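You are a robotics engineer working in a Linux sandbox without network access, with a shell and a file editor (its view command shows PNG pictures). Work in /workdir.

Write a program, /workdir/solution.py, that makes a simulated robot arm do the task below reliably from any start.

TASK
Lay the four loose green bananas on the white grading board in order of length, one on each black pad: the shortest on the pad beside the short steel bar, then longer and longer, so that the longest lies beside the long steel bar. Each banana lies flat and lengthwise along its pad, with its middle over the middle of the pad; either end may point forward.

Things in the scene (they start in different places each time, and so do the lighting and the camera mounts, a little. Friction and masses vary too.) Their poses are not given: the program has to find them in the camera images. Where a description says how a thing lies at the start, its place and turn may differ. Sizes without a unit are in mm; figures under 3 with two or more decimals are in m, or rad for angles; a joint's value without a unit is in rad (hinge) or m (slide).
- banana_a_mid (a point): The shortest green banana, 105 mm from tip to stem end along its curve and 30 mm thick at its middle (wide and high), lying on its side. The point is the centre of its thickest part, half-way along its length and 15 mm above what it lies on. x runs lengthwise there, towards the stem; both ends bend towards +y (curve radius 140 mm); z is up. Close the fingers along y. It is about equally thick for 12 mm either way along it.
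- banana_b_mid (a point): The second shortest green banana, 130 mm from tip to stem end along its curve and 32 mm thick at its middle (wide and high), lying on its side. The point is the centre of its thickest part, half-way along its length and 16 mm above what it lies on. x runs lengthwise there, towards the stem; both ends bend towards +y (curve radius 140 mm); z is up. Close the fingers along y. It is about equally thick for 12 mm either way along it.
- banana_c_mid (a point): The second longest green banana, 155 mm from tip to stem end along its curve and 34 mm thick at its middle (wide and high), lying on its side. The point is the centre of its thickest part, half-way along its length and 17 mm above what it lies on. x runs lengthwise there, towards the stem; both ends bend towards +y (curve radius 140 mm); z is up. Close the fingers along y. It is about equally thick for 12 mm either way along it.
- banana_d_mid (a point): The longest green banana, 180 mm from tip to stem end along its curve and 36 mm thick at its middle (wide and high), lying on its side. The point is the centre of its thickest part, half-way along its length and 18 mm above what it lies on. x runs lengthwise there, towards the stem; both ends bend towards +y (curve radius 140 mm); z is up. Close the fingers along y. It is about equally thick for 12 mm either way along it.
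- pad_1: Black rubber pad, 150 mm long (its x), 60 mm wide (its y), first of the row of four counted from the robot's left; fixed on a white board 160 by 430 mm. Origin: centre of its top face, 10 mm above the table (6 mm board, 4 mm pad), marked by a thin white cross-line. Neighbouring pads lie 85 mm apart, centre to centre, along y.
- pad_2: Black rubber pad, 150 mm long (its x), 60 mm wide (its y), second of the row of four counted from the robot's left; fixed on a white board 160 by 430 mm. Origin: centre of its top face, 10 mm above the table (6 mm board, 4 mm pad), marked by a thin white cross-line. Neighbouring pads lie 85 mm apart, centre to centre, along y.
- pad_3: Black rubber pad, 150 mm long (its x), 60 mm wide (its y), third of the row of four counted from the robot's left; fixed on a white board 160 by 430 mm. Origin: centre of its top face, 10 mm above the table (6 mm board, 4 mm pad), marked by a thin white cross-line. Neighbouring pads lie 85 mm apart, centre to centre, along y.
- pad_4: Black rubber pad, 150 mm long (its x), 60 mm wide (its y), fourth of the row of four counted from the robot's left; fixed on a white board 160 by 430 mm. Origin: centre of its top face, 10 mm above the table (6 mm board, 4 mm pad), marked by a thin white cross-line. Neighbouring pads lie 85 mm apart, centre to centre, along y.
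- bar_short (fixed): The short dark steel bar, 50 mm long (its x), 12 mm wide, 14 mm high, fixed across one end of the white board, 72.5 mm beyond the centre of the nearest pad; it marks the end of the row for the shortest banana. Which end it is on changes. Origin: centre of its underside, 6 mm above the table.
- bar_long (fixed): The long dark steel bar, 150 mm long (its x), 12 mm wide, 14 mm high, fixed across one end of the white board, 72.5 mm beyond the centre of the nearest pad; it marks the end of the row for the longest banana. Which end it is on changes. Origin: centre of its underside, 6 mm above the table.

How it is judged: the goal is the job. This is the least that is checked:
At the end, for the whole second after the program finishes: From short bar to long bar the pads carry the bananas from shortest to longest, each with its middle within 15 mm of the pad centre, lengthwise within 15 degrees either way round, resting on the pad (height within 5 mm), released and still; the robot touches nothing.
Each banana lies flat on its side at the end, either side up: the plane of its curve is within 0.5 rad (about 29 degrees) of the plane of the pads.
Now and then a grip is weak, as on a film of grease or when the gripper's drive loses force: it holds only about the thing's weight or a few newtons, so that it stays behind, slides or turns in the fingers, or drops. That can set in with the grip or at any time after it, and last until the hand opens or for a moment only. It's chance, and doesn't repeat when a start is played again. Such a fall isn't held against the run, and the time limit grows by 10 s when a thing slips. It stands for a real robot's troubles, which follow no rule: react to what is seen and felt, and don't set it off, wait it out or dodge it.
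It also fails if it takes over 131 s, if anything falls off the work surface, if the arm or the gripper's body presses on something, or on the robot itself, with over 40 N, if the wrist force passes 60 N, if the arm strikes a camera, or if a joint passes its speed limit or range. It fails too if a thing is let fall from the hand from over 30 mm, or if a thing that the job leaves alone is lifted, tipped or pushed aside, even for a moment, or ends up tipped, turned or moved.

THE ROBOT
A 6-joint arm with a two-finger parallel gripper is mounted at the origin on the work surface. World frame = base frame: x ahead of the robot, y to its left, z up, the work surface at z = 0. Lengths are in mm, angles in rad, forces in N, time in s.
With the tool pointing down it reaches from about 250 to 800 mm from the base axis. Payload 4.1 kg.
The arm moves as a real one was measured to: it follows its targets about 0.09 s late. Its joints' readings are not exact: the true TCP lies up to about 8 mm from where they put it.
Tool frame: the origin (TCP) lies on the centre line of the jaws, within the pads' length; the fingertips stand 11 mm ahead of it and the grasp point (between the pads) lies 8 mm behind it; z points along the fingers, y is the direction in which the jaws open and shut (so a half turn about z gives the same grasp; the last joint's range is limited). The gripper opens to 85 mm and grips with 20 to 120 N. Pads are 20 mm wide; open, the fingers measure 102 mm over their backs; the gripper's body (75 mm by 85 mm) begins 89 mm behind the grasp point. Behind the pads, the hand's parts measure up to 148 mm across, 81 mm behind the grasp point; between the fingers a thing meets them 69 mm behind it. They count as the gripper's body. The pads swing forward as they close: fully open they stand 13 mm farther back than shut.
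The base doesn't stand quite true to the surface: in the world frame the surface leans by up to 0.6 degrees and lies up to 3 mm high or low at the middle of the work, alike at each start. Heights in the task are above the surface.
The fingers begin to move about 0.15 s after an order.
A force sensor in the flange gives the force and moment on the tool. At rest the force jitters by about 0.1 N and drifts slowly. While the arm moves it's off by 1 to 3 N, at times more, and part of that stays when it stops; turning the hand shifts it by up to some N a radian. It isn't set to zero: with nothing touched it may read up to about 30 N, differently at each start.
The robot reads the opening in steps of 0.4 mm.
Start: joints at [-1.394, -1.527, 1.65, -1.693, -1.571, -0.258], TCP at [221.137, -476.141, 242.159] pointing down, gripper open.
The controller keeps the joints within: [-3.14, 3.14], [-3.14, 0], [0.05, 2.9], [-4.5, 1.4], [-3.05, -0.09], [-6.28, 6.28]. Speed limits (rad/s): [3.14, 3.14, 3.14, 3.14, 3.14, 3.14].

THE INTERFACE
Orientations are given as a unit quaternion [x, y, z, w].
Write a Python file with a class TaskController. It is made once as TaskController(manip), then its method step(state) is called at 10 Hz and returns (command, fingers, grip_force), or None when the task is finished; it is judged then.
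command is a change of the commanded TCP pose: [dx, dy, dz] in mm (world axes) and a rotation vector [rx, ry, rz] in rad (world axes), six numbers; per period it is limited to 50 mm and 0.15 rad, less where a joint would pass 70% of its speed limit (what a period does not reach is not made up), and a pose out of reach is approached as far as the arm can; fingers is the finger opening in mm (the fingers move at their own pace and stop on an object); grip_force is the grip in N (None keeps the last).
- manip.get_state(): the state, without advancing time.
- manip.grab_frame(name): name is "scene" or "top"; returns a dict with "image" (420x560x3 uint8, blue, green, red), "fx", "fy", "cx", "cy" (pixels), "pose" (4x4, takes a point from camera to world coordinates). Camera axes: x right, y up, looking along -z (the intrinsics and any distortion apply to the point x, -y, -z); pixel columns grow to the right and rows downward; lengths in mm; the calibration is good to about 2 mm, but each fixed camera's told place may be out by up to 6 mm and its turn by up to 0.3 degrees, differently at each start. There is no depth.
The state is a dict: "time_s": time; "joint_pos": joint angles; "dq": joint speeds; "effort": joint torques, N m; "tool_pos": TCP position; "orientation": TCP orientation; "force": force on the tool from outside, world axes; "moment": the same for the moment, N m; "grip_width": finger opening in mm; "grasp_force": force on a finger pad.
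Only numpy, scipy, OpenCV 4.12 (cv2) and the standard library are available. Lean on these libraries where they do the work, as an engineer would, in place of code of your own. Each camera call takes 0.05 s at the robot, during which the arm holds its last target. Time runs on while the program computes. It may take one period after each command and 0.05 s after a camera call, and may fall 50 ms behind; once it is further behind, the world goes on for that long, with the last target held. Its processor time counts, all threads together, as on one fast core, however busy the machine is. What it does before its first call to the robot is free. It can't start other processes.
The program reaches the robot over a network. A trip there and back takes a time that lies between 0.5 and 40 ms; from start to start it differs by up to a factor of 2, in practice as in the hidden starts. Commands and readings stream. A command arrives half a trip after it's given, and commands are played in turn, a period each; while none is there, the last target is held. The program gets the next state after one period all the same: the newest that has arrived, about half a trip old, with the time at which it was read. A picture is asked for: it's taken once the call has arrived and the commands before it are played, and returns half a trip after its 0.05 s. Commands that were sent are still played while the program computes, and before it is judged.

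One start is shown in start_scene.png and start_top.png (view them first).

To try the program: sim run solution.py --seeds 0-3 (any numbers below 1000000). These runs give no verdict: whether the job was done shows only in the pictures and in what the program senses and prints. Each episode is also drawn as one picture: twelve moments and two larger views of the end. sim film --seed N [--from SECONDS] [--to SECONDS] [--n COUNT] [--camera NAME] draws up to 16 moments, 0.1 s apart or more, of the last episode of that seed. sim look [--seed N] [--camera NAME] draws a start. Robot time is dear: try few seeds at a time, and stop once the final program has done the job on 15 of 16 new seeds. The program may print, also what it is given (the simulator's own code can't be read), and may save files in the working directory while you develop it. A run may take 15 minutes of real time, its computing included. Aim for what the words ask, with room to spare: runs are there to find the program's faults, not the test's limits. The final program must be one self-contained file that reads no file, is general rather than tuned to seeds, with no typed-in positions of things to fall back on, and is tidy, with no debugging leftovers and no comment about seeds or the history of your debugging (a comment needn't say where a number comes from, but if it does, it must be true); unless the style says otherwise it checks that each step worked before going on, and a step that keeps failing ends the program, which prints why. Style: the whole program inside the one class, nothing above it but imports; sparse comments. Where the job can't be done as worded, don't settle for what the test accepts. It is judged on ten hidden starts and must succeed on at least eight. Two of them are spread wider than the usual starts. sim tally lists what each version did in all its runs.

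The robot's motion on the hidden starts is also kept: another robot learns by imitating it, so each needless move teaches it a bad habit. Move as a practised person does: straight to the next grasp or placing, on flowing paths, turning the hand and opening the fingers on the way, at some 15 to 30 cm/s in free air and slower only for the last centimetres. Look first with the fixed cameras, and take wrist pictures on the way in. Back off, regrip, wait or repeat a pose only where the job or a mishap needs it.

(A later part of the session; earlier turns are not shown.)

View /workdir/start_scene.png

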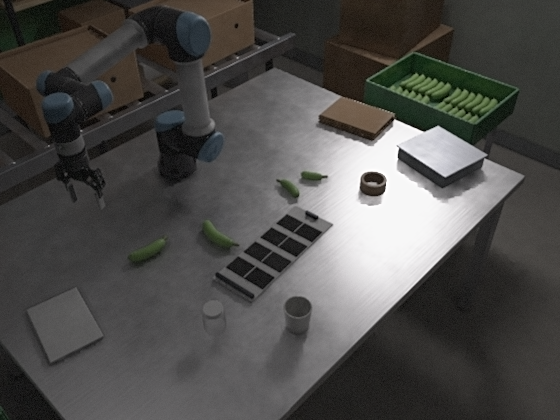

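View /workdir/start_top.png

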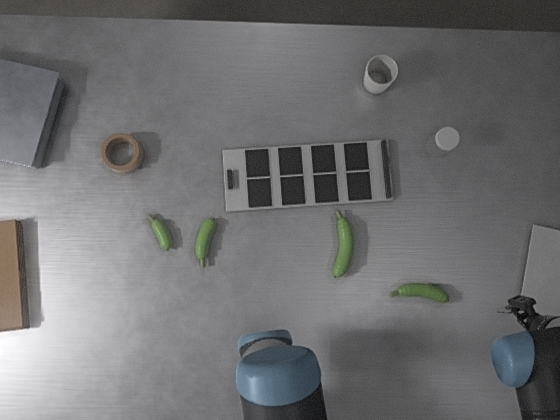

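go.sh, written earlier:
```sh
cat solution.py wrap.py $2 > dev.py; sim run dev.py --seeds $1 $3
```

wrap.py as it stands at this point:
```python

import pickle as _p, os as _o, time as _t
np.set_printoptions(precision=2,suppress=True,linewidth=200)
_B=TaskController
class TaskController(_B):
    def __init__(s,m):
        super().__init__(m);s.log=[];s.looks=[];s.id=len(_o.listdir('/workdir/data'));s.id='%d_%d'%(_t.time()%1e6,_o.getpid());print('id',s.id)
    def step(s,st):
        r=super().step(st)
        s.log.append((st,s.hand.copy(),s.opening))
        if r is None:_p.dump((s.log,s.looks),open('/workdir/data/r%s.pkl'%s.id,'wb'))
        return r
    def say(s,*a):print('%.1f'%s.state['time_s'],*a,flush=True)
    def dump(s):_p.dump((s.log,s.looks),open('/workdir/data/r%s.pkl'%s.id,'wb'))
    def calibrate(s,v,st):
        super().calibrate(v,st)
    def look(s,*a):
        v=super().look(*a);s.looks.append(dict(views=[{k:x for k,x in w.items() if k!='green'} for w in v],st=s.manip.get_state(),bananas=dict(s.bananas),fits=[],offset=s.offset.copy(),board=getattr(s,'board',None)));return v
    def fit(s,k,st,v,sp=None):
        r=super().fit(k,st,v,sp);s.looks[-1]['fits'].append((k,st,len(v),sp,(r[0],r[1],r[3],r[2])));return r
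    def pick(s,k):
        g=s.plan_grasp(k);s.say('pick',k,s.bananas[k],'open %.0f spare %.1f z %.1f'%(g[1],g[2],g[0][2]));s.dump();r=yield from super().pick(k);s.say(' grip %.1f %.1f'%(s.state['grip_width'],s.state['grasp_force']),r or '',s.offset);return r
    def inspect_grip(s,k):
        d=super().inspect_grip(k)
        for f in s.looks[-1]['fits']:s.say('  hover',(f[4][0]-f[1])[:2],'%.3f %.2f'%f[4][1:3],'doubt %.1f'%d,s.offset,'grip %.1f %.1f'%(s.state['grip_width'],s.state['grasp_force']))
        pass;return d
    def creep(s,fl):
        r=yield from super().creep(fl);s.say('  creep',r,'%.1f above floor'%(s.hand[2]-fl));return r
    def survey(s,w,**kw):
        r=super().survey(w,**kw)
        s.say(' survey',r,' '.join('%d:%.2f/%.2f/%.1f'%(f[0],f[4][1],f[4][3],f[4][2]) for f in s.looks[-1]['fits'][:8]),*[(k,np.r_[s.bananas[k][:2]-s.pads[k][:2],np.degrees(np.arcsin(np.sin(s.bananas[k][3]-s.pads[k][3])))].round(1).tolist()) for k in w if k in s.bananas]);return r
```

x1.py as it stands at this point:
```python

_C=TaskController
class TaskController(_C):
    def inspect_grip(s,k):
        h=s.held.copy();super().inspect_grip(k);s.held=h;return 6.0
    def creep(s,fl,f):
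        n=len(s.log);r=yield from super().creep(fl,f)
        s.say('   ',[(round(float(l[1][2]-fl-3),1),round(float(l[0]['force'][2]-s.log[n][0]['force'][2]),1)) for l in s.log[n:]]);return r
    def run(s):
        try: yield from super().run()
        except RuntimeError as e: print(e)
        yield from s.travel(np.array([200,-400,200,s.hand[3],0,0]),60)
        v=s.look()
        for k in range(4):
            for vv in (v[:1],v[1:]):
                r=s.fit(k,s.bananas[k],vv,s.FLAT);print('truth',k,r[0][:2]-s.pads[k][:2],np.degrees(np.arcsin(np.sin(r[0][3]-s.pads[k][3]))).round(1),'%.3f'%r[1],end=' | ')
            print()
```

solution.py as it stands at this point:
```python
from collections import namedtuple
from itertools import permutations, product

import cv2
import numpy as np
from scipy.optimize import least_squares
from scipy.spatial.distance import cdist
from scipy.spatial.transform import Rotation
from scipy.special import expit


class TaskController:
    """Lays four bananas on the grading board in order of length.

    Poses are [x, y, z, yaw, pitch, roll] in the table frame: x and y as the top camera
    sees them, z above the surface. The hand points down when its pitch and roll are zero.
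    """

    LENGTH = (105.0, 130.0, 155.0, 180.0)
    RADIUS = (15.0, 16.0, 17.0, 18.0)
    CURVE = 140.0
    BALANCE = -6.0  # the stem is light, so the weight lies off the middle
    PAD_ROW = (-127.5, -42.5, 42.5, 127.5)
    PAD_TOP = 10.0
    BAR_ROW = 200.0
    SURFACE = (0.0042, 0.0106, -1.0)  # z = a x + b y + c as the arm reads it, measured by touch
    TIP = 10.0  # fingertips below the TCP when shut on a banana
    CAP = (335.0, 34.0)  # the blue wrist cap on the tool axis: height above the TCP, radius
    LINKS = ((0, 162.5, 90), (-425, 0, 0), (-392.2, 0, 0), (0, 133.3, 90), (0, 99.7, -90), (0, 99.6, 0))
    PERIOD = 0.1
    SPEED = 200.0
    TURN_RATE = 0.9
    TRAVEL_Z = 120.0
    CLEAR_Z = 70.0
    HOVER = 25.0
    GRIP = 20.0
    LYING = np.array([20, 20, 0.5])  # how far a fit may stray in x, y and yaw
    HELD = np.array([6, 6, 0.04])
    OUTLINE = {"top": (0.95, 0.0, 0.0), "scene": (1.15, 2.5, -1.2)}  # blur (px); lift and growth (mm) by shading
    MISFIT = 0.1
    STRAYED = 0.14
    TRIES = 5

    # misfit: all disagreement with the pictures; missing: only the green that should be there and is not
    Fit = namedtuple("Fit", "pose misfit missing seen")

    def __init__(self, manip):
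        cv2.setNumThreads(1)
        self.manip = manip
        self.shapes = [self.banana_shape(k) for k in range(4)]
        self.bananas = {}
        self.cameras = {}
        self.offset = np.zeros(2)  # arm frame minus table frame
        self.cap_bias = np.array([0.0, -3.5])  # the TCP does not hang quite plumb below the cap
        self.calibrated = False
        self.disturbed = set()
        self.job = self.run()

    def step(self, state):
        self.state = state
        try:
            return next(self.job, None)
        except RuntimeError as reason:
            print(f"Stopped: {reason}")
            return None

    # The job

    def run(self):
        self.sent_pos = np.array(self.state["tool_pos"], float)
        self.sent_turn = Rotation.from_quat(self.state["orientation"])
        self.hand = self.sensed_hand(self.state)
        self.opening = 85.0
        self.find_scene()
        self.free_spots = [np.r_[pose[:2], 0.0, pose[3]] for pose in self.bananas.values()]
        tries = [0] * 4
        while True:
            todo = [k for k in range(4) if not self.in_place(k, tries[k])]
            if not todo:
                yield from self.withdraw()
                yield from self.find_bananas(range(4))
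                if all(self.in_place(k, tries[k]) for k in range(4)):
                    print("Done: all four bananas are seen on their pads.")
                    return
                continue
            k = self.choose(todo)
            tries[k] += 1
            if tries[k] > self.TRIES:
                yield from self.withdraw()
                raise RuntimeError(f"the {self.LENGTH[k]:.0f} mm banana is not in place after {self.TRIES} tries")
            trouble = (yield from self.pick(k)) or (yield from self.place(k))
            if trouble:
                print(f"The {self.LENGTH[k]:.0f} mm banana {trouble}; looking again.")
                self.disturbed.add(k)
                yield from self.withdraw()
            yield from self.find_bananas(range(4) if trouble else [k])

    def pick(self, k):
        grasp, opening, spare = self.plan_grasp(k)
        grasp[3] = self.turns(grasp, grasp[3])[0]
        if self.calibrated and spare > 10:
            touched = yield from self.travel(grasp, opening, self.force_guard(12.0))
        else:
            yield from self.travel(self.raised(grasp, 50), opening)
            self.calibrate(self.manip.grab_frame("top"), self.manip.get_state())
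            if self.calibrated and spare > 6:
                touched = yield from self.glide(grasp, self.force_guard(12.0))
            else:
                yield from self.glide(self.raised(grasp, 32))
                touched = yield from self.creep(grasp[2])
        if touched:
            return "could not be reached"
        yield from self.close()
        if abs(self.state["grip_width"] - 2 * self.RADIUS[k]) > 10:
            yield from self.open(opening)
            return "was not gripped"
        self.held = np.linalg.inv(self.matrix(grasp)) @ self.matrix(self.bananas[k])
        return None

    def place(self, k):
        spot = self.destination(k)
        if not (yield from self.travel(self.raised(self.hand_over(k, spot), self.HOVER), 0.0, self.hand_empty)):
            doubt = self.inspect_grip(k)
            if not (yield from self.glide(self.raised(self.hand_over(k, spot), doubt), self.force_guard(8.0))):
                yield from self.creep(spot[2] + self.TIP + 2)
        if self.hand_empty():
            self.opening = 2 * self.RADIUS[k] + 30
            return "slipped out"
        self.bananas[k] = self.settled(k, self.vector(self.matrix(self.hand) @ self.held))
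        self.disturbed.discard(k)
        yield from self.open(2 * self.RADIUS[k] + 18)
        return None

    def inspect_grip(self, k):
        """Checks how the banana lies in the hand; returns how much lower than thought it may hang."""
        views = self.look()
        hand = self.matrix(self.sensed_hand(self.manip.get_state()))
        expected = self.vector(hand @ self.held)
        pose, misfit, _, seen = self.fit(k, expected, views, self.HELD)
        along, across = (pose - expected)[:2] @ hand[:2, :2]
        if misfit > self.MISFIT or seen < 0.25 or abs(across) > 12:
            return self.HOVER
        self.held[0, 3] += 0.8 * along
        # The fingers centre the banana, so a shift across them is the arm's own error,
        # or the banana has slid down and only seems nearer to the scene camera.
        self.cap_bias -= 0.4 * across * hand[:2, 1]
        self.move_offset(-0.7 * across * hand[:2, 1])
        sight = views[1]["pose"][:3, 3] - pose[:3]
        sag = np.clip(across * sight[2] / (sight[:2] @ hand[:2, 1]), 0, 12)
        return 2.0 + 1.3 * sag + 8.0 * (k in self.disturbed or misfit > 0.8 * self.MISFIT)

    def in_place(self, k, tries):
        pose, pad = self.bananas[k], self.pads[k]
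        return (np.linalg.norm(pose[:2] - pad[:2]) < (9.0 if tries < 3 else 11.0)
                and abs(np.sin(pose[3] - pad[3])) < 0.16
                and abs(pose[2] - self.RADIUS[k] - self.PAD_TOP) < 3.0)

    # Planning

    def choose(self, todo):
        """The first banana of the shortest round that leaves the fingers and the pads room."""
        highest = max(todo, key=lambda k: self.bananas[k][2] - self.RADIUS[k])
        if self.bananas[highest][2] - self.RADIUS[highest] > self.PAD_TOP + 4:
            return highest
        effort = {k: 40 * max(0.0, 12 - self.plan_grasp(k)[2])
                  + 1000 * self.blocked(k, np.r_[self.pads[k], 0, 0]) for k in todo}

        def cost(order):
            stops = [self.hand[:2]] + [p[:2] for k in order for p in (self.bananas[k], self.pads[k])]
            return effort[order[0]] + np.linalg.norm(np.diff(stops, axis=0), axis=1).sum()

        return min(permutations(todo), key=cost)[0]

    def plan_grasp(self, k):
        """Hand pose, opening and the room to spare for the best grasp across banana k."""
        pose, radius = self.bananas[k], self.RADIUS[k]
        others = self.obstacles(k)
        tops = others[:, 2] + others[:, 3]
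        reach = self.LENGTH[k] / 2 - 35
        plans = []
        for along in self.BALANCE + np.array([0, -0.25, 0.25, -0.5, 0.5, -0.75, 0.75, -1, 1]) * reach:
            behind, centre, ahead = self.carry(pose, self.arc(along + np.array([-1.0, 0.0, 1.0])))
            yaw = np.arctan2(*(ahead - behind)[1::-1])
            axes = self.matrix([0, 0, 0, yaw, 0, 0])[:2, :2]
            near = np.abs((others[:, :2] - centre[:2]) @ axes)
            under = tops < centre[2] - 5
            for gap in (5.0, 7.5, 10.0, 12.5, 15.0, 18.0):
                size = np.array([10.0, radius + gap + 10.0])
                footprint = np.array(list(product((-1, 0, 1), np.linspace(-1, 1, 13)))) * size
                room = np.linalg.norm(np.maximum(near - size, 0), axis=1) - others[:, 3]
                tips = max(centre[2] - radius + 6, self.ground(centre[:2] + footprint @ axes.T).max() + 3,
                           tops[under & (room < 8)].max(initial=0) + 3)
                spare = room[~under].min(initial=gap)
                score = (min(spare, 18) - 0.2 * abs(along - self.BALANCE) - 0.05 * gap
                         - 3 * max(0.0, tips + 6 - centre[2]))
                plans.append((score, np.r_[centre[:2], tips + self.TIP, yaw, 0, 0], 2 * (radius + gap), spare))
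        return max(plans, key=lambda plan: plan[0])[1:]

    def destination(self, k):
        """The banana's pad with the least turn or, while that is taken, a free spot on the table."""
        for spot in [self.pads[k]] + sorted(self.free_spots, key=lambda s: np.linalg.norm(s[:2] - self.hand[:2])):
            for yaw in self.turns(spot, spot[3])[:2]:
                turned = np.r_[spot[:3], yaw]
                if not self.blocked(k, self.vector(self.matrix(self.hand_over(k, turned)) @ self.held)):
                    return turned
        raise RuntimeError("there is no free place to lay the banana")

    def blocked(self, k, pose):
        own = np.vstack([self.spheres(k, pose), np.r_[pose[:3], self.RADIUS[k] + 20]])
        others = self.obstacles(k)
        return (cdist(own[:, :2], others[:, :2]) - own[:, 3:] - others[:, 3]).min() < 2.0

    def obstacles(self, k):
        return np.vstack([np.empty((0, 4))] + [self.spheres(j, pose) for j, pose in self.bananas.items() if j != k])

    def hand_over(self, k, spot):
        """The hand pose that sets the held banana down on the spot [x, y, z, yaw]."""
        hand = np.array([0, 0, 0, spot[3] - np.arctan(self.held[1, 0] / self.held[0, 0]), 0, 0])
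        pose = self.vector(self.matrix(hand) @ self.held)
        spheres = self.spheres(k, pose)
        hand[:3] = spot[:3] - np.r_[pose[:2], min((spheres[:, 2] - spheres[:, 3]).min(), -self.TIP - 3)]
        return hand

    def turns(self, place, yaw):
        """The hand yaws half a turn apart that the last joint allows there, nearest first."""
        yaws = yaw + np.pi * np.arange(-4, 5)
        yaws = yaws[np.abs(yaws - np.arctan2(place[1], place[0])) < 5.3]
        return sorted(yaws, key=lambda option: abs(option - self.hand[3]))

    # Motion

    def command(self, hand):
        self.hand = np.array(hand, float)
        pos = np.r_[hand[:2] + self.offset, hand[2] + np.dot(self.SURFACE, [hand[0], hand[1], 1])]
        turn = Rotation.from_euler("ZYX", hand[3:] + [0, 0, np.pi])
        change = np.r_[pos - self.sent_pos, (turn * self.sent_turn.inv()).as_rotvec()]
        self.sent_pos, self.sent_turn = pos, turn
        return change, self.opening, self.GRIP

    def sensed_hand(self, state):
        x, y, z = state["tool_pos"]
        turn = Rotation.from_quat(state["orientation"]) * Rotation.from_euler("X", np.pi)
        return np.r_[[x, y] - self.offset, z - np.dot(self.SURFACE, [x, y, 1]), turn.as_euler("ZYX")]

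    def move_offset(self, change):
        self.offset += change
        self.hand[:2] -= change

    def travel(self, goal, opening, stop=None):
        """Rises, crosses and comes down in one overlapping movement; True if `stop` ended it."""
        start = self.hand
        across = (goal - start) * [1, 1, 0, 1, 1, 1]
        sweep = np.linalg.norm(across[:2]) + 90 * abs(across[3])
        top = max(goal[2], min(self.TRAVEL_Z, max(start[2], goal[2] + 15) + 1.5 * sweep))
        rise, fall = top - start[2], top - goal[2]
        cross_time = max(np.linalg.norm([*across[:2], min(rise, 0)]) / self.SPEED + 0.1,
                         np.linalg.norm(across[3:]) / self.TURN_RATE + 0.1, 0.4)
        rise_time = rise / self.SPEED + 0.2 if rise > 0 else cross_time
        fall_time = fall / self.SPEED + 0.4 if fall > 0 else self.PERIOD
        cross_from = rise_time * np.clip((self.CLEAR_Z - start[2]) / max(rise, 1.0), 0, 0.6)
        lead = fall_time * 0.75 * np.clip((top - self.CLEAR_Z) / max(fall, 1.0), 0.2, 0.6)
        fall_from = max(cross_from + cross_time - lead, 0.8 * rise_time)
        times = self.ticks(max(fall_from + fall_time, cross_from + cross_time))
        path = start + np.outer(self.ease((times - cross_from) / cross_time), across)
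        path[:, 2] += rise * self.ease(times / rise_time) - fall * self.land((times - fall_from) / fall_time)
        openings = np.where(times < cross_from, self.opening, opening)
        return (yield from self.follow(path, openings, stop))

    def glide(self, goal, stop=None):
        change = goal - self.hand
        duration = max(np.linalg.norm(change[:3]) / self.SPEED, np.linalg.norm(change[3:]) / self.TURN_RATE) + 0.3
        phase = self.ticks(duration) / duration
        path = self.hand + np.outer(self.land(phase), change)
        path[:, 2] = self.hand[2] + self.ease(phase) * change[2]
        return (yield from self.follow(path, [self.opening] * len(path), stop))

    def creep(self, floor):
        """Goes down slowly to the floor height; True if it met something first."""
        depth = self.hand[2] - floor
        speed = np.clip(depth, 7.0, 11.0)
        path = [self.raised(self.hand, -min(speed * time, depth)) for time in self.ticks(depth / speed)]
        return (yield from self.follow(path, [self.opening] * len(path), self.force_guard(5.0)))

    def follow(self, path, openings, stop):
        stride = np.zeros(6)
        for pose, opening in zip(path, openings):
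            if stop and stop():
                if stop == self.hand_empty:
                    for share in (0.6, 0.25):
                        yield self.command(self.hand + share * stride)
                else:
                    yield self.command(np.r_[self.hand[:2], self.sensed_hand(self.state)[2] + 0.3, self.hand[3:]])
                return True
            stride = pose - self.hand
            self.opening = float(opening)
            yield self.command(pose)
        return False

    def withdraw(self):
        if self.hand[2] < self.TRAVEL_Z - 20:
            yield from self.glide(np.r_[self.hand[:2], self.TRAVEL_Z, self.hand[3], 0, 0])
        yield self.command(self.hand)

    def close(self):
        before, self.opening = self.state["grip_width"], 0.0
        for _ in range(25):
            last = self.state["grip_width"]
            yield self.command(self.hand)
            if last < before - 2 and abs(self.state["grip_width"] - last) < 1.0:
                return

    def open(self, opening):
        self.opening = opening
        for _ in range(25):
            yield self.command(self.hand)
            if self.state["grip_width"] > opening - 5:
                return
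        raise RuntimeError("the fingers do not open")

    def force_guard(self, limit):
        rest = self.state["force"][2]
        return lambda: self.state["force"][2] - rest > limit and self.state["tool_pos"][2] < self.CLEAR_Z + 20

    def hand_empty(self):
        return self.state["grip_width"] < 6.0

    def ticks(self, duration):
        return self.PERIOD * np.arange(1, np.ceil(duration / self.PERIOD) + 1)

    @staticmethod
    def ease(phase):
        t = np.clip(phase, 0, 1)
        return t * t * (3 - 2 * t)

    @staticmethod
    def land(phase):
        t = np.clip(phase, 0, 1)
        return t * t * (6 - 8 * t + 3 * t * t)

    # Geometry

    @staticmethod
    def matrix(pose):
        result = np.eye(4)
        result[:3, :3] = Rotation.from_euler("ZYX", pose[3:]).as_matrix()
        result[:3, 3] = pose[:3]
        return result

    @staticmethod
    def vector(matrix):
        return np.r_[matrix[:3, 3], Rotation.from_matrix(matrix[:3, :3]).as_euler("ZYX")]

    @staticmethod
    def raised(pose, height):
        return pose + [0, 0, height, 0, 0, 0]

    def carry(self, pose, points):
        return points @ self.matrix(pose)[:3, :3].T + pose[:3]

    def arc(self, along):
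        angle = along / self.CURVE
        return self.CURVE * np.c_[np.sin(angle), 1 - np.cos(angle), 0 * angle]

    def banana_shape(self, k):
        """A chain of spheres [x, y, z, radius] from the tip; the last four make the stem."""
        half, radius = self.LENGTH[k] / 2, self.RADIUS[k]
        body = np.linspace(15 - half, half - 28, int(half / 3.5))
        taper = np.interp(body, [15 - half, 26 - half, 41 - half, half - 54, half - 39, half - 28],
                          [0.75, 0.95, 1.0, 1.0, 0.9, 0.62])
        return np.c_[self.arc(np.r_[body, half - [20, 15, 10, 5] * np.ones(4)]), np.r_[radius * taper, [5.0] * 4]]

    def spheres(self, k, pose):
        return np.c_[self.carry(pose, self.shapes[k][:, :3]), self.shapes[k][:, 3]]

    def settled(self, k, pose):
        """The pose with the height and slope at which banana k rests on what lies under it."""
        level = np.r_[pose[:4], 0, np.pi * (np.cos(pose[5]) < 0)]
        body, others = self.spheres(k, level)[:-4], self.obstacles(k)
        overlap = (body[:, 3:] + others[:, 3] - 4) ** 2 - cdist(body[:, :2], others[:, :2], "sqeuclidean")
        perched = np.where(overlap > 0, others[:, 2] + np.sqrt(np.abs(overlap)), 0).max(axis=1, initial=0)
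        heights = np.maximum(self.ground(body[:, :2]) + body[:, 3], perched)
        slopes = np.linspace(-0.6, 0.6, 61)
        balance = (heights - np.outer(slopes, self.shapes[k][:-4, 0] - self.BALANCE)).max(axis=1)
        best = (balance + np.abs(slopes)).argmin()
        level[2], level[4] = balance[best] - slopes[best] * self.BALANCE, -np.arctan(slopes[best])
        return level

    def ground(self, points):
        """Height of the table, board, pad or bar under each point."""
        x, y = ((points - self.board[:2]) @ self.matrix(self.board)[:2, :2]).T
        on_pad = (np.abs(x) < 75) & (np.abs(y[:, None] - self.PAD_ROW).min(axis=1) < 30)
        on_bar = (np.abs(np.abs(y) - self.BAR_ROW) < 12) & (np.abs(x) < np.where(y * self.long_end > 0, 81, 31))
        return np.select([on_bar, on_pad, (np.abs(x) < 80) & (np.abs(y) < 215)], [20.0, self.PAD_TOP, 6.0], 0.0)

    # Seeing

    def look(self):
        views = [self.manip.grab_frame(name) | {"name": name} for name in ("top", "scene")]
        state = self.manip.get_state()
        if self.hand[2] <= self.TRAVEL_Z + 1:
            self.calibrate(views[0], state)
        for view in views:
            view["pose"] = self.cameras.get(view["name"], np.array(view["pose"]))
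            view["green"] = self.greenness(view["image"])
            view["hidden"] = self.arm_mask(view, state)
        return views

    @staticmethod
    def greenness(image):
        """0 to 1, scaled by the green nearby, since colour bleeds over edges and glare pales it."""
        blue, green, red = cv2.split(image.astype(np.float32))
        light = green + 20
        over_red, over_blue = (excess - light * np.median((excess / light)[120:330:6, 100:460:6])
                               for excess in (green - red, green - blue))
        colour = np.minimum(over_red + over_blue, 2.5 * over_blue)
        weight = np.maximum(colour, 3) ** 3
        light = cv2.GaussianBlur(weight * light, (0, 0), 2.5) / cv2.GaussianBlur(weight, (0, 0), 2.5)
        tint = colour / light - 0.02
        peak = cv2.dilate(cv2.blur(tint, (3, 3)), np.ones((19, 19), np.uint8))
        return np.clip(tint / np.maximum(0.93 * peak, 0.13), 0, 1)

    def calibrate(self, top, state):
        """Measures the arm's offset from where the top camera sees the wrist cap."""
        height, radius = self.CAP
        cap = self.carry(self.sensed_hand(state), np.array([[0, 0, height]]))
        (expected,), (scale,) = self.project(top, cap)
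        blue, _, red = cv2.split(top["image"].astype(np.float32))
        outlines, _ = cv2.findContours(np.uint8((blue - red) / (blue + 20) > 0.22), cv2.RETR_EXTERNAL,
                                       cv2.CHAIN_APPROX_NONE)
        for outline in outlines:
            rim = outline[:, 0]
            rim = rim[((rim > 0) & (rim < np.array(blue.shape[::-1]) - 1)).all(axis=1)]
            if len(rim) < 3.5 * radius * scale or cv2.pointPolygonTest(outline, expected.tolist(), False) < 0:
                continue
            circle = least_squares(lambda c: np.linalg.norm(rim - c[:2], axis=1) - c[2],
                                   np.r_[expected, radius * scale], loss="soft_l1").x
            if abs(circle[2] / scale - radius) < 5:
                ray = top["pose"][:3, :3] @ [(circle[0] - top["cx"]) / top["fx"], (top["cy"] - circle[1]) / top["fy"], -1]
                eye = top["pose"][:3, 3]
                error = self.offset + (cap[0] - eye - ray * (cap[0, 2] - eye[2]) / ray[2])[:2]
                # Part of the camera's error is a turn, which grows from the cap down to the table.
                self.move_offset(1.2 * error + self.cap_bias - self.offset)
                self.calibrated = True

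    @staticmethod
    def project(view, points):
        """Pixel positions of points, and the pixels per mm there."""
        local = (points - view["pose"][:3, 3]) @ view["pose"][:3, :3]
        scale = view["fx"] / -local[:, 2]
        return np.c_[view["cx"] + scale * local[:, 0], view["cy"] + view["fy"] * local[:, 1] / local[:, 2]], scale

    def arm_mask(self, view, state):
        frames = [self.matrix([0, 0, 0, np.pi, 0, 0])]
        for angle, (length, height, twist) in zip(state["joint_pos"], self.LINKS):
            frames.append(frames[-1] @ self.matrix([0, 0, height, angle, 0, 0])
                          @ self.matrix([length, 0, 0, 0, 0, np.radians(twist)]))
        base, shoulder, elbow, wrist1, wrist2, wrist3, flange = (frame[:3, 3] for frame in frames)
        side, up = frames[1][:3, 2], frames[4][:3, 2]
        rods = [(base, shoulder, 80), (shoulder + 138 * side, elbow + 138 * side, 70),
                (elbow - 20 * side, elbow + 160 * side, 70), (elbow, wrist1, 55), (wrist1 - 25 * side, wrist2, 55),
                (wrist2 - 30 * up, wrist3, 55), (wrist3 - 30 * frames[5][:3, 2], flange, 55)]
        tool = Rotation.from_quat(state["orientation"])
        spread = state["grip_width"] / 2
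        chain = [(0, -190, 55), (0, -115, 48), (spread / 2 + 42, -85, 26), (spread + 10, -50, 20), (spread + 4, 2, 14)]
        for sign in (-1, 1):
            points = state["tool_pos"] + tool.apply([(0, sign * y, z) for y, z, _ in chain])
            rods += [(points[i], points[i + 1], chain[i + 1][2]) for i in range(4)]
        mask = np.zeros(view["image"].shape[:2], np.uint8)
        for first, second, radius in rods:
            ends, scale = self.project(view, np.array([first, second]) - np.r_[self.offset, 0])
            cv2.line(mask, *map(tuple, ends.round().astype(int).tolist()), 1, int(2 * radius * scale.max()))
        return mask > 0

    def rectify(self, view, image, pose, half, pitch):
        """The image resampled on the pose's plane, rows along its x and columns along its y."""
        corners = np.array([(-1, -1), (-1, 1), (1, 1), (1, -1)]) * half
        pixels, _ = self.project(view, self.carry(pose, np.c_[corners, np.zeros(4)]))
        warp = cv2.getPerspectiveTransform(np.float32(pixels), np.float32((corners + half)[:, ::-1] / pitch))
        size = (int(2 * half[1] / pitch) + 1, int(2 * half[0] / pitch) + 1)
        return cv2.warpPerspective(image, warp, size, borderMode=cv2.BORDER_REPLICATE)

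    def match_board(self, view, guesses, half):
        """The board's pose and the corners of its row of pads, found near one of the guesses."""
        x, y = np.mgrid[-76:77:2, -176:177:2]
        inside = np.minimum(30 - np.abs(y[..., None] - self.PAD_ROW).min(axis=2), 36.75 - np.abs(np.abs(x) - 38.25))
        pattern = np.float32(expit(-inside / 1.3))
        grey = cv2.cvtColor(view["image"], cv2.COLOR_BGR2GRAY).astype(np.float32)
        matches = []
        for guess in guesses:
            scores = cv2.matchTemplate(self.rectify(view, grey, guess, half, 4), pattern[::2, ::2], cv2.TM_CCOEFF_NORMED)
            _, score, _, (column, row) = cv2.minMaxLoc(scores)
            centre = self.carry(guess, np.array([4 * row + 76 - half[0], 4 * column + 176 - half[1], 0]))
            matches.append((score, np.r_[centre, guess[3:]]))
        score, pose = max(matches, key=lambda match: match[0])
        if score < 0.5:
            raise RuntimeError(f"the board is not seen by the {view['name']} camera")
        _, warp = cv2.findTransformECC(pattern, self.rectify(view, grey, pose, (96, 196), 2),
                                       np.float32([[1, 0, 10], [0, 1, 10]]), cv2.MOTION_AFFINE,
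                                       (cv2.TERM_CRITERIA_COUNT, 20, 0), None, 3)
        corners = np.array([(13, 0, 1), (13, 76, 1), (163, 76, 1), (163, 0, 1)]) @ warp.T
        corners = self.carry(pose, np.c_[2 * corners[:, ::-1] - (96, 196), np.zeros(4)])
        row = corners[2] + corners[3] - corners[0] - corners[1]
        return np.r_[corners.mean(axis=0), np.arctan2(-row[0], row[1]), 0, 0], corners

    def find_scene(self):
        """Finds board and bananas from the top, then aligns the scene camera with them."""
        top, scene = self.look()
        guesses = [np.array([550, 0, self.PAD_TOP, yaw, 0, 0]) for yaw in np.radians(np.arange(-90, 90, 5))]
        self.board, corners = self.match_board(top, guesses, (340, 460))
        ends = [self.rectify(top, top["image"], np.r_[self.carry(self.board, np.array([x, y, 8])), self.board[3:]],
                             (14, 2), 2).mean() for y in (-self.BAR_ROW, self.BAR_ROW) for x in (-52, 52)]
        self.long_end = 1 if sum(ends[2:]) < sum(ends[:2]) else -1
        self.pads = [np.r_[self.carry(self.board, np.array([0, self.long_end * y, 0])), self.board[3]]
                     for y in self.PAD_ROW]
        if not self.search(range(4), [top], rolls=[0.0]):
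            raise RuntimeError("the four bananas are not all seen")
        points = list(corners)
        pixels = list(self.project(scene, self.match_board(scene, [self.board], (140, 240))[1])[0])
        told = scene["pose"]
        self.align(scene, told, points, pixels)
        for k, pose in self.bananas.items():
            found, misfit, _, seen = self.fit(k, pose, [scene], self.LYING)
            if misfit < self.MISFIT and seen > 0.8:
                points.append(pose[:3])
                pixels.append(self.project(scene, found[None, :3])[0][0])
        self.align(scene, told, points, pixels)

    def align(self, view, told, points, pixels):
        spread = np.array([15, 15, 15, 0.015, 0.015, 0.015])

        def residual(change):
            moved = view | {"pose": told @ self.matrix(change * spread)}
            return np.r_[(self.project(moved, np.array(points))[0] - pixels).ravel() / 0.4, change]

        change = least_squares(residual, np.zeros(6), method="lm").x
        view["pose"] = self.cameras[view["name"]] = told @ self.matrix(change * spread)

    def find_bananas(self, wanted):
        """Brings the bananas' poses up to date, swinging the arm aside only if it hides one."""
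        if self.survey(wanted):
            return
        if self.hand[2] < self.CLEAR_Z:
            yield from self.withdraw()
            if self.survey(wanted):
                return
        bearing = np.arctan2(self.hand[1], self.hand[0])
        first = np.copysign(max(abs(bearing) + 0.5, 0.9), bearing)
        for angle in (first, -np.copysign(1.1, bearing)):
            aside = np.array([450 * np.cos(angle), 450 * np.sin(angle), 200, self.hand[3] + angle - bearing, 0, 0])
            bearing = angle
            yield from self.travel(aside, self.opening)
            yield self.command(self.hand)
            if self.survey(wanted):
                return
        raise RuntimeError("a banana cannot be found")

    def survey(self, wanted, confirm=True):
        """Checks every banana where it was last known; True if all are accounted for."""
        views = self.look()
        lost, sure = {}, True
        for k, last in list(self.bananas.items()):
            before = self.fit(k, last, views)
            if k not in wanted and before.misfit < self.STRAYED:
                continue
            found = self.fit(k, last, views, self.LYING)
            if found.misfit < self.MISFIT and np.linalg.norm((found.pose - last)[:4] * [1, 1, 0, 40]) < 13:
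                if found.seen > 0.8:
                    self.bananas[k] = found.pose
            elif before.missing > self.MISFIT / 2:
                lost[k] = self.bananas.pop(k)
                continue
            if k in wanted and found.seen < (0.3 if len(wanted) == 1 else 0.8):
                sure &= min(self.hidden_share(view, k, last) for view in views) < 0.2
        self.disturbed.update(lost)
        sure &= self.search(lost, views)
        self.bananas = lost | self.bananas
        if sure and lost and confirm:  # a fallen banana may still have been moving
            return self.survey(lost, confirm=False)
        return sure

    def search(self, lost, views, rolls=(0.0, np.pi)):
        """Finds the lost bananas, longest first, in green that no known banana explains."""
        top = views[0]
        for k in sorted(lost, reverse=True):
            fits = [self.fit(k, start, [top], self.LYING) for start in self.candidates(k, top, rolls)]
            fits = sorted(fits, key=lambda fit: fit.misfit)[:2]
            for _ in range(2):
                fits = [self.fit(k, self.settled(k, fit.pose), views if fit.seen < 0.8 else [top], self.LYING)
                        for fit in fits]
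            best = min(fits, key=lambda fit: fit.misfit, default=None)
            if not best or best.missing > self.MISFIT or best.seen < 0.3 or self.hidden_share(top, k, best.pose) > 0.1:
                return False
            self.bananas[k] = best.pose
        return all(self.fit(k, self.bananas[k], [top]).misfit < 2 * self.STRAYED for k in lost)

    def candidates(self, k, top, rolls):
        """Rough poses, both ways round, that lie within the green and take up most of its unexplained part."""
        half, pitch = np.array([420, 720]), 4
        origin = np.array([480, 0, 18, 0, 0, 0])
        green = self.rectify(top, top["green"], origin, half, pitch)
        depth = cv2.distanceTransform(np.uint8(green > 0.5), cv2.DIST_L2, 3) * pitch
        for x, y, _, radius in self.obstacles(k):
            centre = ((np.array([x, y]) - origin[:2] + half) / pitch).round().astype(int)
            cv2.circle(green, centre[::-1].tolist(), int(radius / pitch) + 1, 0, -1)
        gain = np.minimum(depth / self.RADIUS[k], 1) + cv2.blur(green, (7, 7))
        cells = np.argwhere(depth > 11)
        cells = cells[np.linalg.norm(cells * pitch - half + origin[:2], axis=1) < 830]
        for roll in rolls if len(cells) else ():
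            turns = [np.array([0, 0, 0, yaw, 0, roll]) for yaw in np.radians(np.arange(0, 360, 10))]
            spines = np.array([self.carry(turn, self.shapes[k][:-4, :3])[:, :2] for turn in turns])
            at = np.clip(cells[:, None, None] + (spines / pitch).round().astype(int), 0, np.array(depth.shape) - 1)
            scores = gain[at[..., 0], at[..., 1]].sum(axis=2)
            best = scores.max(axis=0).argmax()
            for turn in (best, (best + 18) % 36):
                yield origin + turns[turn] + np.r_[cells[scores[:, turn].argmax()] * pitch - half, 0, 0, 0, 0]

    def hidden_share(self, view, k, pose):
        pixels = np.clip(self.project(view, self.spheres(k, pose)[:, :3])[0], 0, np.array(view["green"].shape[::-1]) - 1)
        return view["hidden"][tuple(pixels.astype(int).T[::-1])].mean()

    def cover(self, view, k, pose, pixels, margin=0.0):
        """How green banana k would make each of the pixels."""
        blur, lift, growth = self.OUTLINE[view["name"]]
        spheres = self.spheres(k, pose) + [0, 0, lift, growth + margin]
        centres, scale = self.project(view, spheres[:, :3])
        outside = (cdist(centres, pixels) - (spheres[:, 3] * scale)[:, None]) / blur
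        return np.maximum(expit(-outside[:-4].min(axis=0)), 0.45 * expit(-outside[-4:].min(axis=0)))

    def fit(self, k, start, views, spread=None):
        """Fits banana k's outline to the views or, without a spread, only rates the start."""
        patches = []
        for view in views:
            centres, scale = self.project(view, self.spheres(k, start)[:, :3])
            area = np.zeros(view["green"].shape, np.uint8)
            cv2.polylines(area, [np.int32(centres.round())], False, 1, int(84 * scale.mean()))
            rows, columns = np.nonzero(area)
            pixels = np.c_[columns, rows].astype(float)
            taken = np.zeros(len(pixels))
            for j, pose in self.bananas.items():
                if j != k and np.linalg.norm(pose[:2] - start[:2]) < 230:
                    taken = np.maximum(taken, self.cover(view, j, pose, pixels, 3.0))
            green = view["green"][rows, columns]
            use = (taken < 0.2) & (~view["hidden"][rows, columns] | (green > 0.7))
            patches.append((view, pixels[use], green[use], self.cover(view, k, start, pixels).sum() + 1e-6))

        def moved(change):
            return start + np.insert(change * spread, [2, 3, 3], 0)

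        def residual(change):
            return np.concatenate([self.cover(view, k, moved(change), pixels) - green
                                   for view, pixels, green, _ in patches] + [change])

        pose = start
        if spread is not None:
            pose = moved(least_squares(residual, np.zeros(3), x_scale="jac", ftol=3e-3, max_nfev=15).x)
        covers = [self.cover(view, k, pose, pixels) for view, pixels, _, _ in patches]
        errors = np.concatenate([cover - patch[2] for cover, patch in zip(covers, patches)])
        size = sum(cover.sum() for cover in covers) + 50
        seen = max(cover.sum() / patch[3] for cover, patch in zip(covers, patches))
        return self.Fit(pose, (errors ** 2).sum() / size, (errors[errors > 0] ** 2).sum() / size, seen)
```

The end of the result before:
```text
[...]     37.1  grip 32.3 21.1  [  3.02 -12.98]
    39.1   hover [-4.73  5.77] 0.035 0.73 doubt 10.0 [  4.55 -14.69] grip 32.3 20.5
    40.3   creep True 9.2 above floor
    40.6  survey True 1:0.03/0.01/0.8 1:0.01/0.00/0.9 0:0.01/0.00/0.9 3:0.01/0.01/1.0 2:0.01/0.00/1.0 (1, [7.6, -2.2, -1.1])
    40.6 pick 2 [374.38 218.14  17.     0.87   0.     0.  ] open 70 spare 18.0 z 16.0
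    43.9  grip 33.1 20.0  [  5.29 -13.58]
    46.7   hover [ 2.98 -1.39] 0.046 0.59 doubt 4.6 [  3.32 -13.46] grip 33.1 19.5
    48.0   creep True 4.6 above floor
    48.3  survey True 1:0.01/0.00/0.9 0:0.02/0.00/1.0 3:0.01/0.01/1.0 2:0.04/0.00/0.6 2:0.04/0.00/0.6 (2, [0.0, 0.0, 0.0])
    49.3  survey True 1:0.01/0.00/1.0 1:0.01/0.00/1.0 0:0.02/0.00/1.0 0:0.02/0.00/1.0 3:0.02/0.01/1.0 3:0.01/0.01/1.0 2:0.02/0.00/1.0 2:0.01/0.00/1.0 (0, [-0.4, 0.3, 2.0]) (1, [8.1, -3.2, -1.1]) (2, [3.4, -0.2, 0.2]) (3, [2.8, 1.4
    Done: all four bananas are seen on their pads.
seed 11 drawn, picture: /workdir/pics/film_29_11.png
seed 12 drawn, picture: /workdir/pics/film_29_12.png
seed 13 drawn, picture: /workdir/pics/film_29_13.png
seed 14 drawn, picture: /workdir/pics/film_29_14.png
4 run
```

```bash
cd /workdir; python3 - <<'E'
s=open('solution.py').read()
def rep(a,b):
    global s
    assert s.count(a)==1,a
    s=s.replace(a,b)
def between(a,b,new):
    global s
    i=s.index(a);j=s.index(b,i);s=s[:i]+new+s[j:]
between("    def survey(","    def candidates(",'''    def survey(self, wanted, confirm=True):
        """Checks every banana where it was last known; True if all are accounted for."""
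        views = self.look()
        known, crowded, sure = dict(self.bananas), [], True
        for k, last in known.items():
            before = self.fit(k, last, views)
            if k not in wanted and before.misfit < self.STRAYED:
                continue
            found = self.fit(k, last, views, self.LYING)
            if found.misfit > self.MISFIT and before.missing < 0.4 * self.MISFIT:
                crowded.append(k)
            elif found.misfit > self.MISFIT or np.linalg.norm((found.pose - last)[:4] * [1, 1, 0, 40]) > 13:
                del self.bananas[k]
            elif found.seen > 0.8:
                self.bananas[k] = found.pose
            elif k in wanted and (found.seen < 0.3 or len(wanted) > 1):
                sure &= min(self.hidden_share(view, k, last) for view in views) < 0.2
        if len(self.bananas) == 4:  # no stray banana explains the green beside these
            for k in crowded:
                del self.bananas[k]
        lost = [k for k in range(4) if k not in self.bananas]
        self.disturbed.update(lost)
        if not self.search(lost, views):
            self.bananas = known
            return False
        if sure and lost and confirm:  # a fallen banana may still have been moving
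            return self.survey(lost + crowded, confirm=False)
        return sure

    def search(self, lost, views, rolls=(0.0, np.pi)):
        """Finds the lost bananas, longest first, in green that no known banana explains."""
        top = views[0]
        for k in sorted(lost, reverse=True):
            fits = [self.fit(k, start, [top], self.LYING) for start in self.candidates(k, top, rolls)]
            fits = sorted(fits, key=lambda fit: fit.misfit)[:2]
            for _ in range(2):
                fits = [self.fit(k, self.settled(k, fit.pose), views if fit.seen < 0.8 else [top], self.LYING)
                        for fit in fits]
            best = min(fits, key=lambda fit: fit.misfit, default=None)
            if not best or best.missing > self.MISFIT or best.seen < 0.3 or self.hidden_share(top, k, best.pose) > 0.1:
                return False
            self.bananas[k] = best.pose
        return all(self.fit(k, self.bananas[k], [top]).misfit < 2 * self.STRAYED for k in lost)

''')
rep('''            raise RuntimeError("the four bananas are not all seen")''','''            self.bananas.clear()''')
rep("        self.find_scene()\n","        self.find_scene()\n        if not self.bananas:\n            yield from self.find_bananas(range(4))\n")
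rep('''        first = np.copysign(max(abs(bearing) + 0.5, 0.9), bearing)
        for angle in (first, -np.copysign(1.1, bearing)):
''','''        for angle in np.copysign(1, bearing) * np.array([np.clip(abs(bearing) + 0.5, 0.9, 1.5), 0.1, -1.1]):
''')
between("        self.held[0, 3] += 0.8","    def in_place",'''        # The fingers centre the banana, so a small shift across them is the arm's own error.
        # Any more is a change of height, which shows as a shift along the scene camera's sight.
        sight = (views[1]["pose"][:3, 3] - pose[:3]) @ hand[:3, :3]
        slant = np.clip(sight / sight[1], -1.5, 1.5)
        own = 0.0 if k in self.disturbed else np.clip(across, -3, 3)
        self.cap_bias -= 0.5 * own * hand[:2, 1]
        self.move_offset(-0.8 * own * hand[:2, 1])
        self.held[0, 3] += 0.8 * (along - (across - own) * slant[0])
        return 2.0 + 1.3 * max(0.0, across * slant[2]) + 8.0 * (k in self.disturbed or misfit > 0.8 * self.MISFIT)

''')
rep("yield from self.creep(spot[2] + self.TIP + 2)","# A banana that may be askew is pressed a little harder, which levels it.\n                yield from self.creep(spot[2] + self.TIP + 2, 5.0 if doubt < 10 else 10.0)")
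rep("self.creep(grasp[2])","self.creep(grasp[2], 6.0)")
rep("def creep(self, floor):","def creep(self, floor, force):");rep("self.force_guard(5.0)","self.force_guard(force)")
rep('''            return "could not be reached"''','''            self.rebuffs[k] += 1
            return "could not be reached"''')
rep("        self.disturbed = set()\n","        self.disturbed = set()\n        self.rebuffs = [0] * 4\n")
rep("effort = {k: 40 * max(0.0, 12 - self.plan_grasp(k)[2])\n","effort = {k: 40 * max(0.0, 12 - self.plan_grasp(k)[2]) + 500 * self.rebuffs[k]\n")
rep('''        cross_time = max(np.linalg.norm([*across[:2], min(rise, 0)]) / self.SPEED + 0.1,
                         np.linalg.norm(across[3:]) / self.TURN_RATE + 0.1, 0.4)
''','''        swing = np.arctan2(goal[1], goal[0]) - np.arctan2(start[1], start[0])
        turn = max(abs(across[3]), 0.8 * abs(across[3] - swing))
        cross_time = 0.1 + max(np.linalg.norm([*across[:2], min(rise, 0)]) / self.SPEED, turn / self.TURN_RATE, 0.3)
''')
open('solution.py','w').write(s)
w=open('wrap.py').read()
w=w.replace("def creep(s,fl):","def creep(s,fl,f):").replace("super().creep(fl)","super().creep(fl,f)")
open('wrap.py','w').write(w)
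E
sh go.sh 12 x2.py | cut -c1-330 | tail -22; sh go.sh 15 | cut -c1-330
cat > plot.py <<'E'
import pickle,numpy as np,cv2,glob,os
log,looks=pickle.load(open(max(glob.glob('data/r*'),key=os.path.getmtime),'rb'))
t=np.array([l[0]['time_s'] for l in log]);p=np.array([l[0]['tool_pos'] for l in log]);w=np.array([l[0]['grip_width'] for l in log])
v=np.linalg.norm(np.diff(p,axis=0),axis=1)/np.maximum(np.diff(t),1e-3)
im=np.full((1000,1800,3),255,np.uint8)
def pl(x,y,c):cv2.polylines(im,[np.int32(np.c_[x,y])],False,c,1,cv2.LINE_AA)
for y in (0,100,200,300):pl([0,1800],[400-y]*2,(200,200,200))
pl(t[1:]*55,400-v,(0,0,255));pl(t*55,400-p[:,2],(255,0,0));pl(t*55,400-w,(0,150,0))
pl(500-p[:,1],1150-p[:,0],(0,0,0))
s=np.r_[0,np.cumsum(np.linalg.norm(np.diff(p[:,:2],axis=0),axis=1))];pl(1000+s[:130]*.8,900-p[:130,2]*.8,(0,0,0))
cv2.imwrite('m.png',im);print(v.max())
E
python3 plot.py
python3 - <<'E'
import pickle,glob,cv2,numpy as np,os
log,looks=pickle.load(open(max(glob.glob('/workdir/data/r*'),key=os.path.getmtime),'rb'))
v=looks[0]['views'][0];im=v['image'].copy();cv2.drawContours(im,cv2.findContours(np.uint8(v['hidden']),0,1)[0],-1,(0,0,255));cv2.imwrite('/workdir/m2.png',im)
E
```

View /workdir/m.png

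View /workdir/m2.png

```text
    25.0  survey True 2:0.02/0.00/1.0 1:0.02/0.00/1.0 0:0.02/0.00/1.0 3:0.08/0.01/0.7 3:0.07/0.01/0.7 (3, [0.0, 0.0, 0.0])
    25.0 pick 2 [495.81 179.08  17.     3.93   0.     0.  ] open 70 spare 18.0 z 16.0
    27.9  grip 33.1 20.5  [ 1.99 -7.86]
    27.9 INJECT [ 652.18 -124.85   52.      0.76]
    The 155 mm banana was dropped on purpose; looking again.
    31.6  survey False 2:0.74/0.74/1.0 2:0.74/0.74/1.0 1:0.03/0.00/1.0 1:0.03/0.00/1.0 0:0.02/0.00/0.9 0:0.01/0.00/0.9 3:0.01/0.01/1.0 3:0.01/0.00/1.0 (0, [0.0, 0.0, 0.0]) (1, [-256.5, 421.9, -57.7]) (2, [-167.4, 102.3, -51.1]) (3, [0.0, 0.0, 0.0])
    34.4  survey True 1:0.03/0.00/1.0 0:0.02/0.00/1.0 3:0.01/0.01/1.0 2:0.01/0.00/1.0 2:0.01/0.00/1.0 (2, [48.1, -263.4, -32.3])
    34.4  survey True 1:0.03/0.00/1.0 0:0.02/0.00/1.0 3:0.01/0.01/1.0 2:0.01/0.00/1.0 2:0.01/0.00/1.0 (0, [-1.7, 0.9, -0.0]) (1, [-256.5, 421.9, -57.7]) (2, [48.1, -263.4, -32.3]) (3, [-1.9, 0.6, 0.2])
    34.4 pick 2 [ 711.22 -186.65   23.54    3.6    -0.14    3.14] open 70 spare 18.0 z 21.7
    38.5  grip 33.9 20.2  [ 2.54 -9.61]
    40.7   hover [-3.67  1.73] 0.016 0.55 doubt 10.0 [ 1.91 -8.14] grip 32.7 24.6
    43.0   creep False 0.0 above floor
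    43.3  survey True 1:0.00/0.00/1.0 0:0.02/0.00/1.0 3:0.01/0.01/0.6 2:0.02/0.01/0.6 2:0.02/0.00/0.6 (2, [0.0, 0.0, 0.0])
    43.3 pick 1 [397.94 414.13  16.     4.05   0.     0.  ] open 68 spare 18.0 z 16.0
    47.3  grip 31.2 20.1  [ 2.52 -7.96]
    50.7   hover [1.17 0.94] 0.017 0.57 doubt 2.0 [ 2.6  -9.41] grip 31.2 19.8
    51.8   creep True 4.3 above floor
    52.1  survey True 1:0.04/0.00/0.6 1:0.03/0.00/0.6 0:0.02/0.00/1.0 3:0.01/0.01/1.0 2:0.02/0.01/0.9 (1, [0.0, 0.0, 0.0])
    53.1  survey True 1:0.02/0.00/1.0 1:0.02/0.00/1.0 0:0.02/0.00/1.0 0:0.02/0.00/1.0 3:0.01/0.00/1.0 3:0.01/0.01/1.0 2:0.02/0.01/0.9 2:0.01/0.00/0.9 (0, [-2.4, 1.7, -1.5]) (1, [-0.1, -0.1, -2.0]) (2, [-3.0, 1.3, 1.4]) (3, [-2.1, 0.1, -0.0])
    Done: all four bananas are seen on their pads.
seed 12 drawn, picture: /workdir/pics/film_30_12.png
1 run
seed 15: ran (32.99 s, 0.37 s of it while the program computed)
  peaks (forces smoothed over 0.04 s; joint_speed as a share of its limit): {'wrist_N': 16.68, 'joint_speed': 0.45}
  printed:
    id 216495_14255
    0.0 pick 1 [ 563.66 -297.58   16.      2.81    0.      0.  ] open 68 spare 18.0 z 16.0
    4.2  grip 31.2 20.1  [  0.69 -11.51]
    7.3   hover [-4.31 -3.18] 0.065 0.59 doubt 8.3 [ 1.12 -9.15] grip 31.2 19.8
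    8.9   creep True 4.0 above floor
    9.2  survey True 3:0.02/0.01/1.0 2:0.01/0.00/1.0 1:0.07/0.00/0.6 1:0.05/0.00/0.6 0:0.01/0.00/1.0 (1, [0.0, 0.0, -0.0])
    9.2 pick 3 [435.88 205.01  18.     1.06   0.     0.  ] open 72 spare 18.0 z 16.0
    12.3  grip 35.0 20.9  [ 1.12 -9.15]
    14.6   hover [0.58 2.36] 0.009 0.58 doubt 2.0 [ 1.55 -9.64] grip 35.0 20.4
    15.6   creep True 4.9 above floor
    15.9  survey True 3:0.01/0.01/0.7 3:0.01/0.00/0.7 2:0.01/0.00/1.0 1:0.01/0.00/1.0 0:0.05/0.00/1.0 (3, [0.0, 0.0, -0.0])
    15.9 pick 0 [ 444.87 -151.58   15.      3.66    0.      0.  ] open 66 spare 18.0 z 16.0
    18.7  grip 28.9 20.1  [ 2.49 -9.43]
    21.7   hover [-2.82 -2.87] 0.036 0.56 doubt 7.0 [ 2.92 -7.07] grip 28.9 19.9
    23.0   creep True 4.6 above floor
    23.3  survey True 3:0.01/0.00/1.0 2:0.02/0.00/1.0 1:0.02/0.00/1.0 0:0.01/0.00/0.6 0:0.01/0.00/0.6 (0, [0.0, 0.0, 0.0])
    23.3 pick 2 [378.85 322.41  17.     4.12   0.     0.  ] open 70 spare 18.0 z 16.0
    26.4  grip 33.5 20.3  [ 2.92 -7.07]
    29.1   hover [1.03 0.72] 0.015 0.67 doubt 2.0 [ 2.79 -7.77] grip 33.5 19.9
    30.2   creep True 4.4 above floor
    30.5  survey True 3:0.01/0.00/1.0 2:0.02/0.01/0.7 2:0.02/0.00/0.7 1:0.01/0.00/0.8 0:0.02/0.00/1.0 (2, [0.0, 0.0, -0.0])
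    31.5  survey True 3:0.01/0.00/1.0 3:0.01/0.00/1.0 2:0.01/0.00/1.0 2:0.01/0.00/1.0 1:0.02/0.00/1.0 1:0.01/0.00/1.0 0:0.02/0.00/1.0 0:0.01/0.00/1.0 (0, [-1.6, 1.4, -0.0]) (1, [-1.4, -0.4, -0.8]) (2, [-0.0, 0.3, 0.6]) (3, [1.0, -0.2, 0.6])
    Done: all four bananas are seen on their pads.
seed 15 drawn, picture: /workdir/pics/film_31_15.png
1 run
285.9734414102939
```

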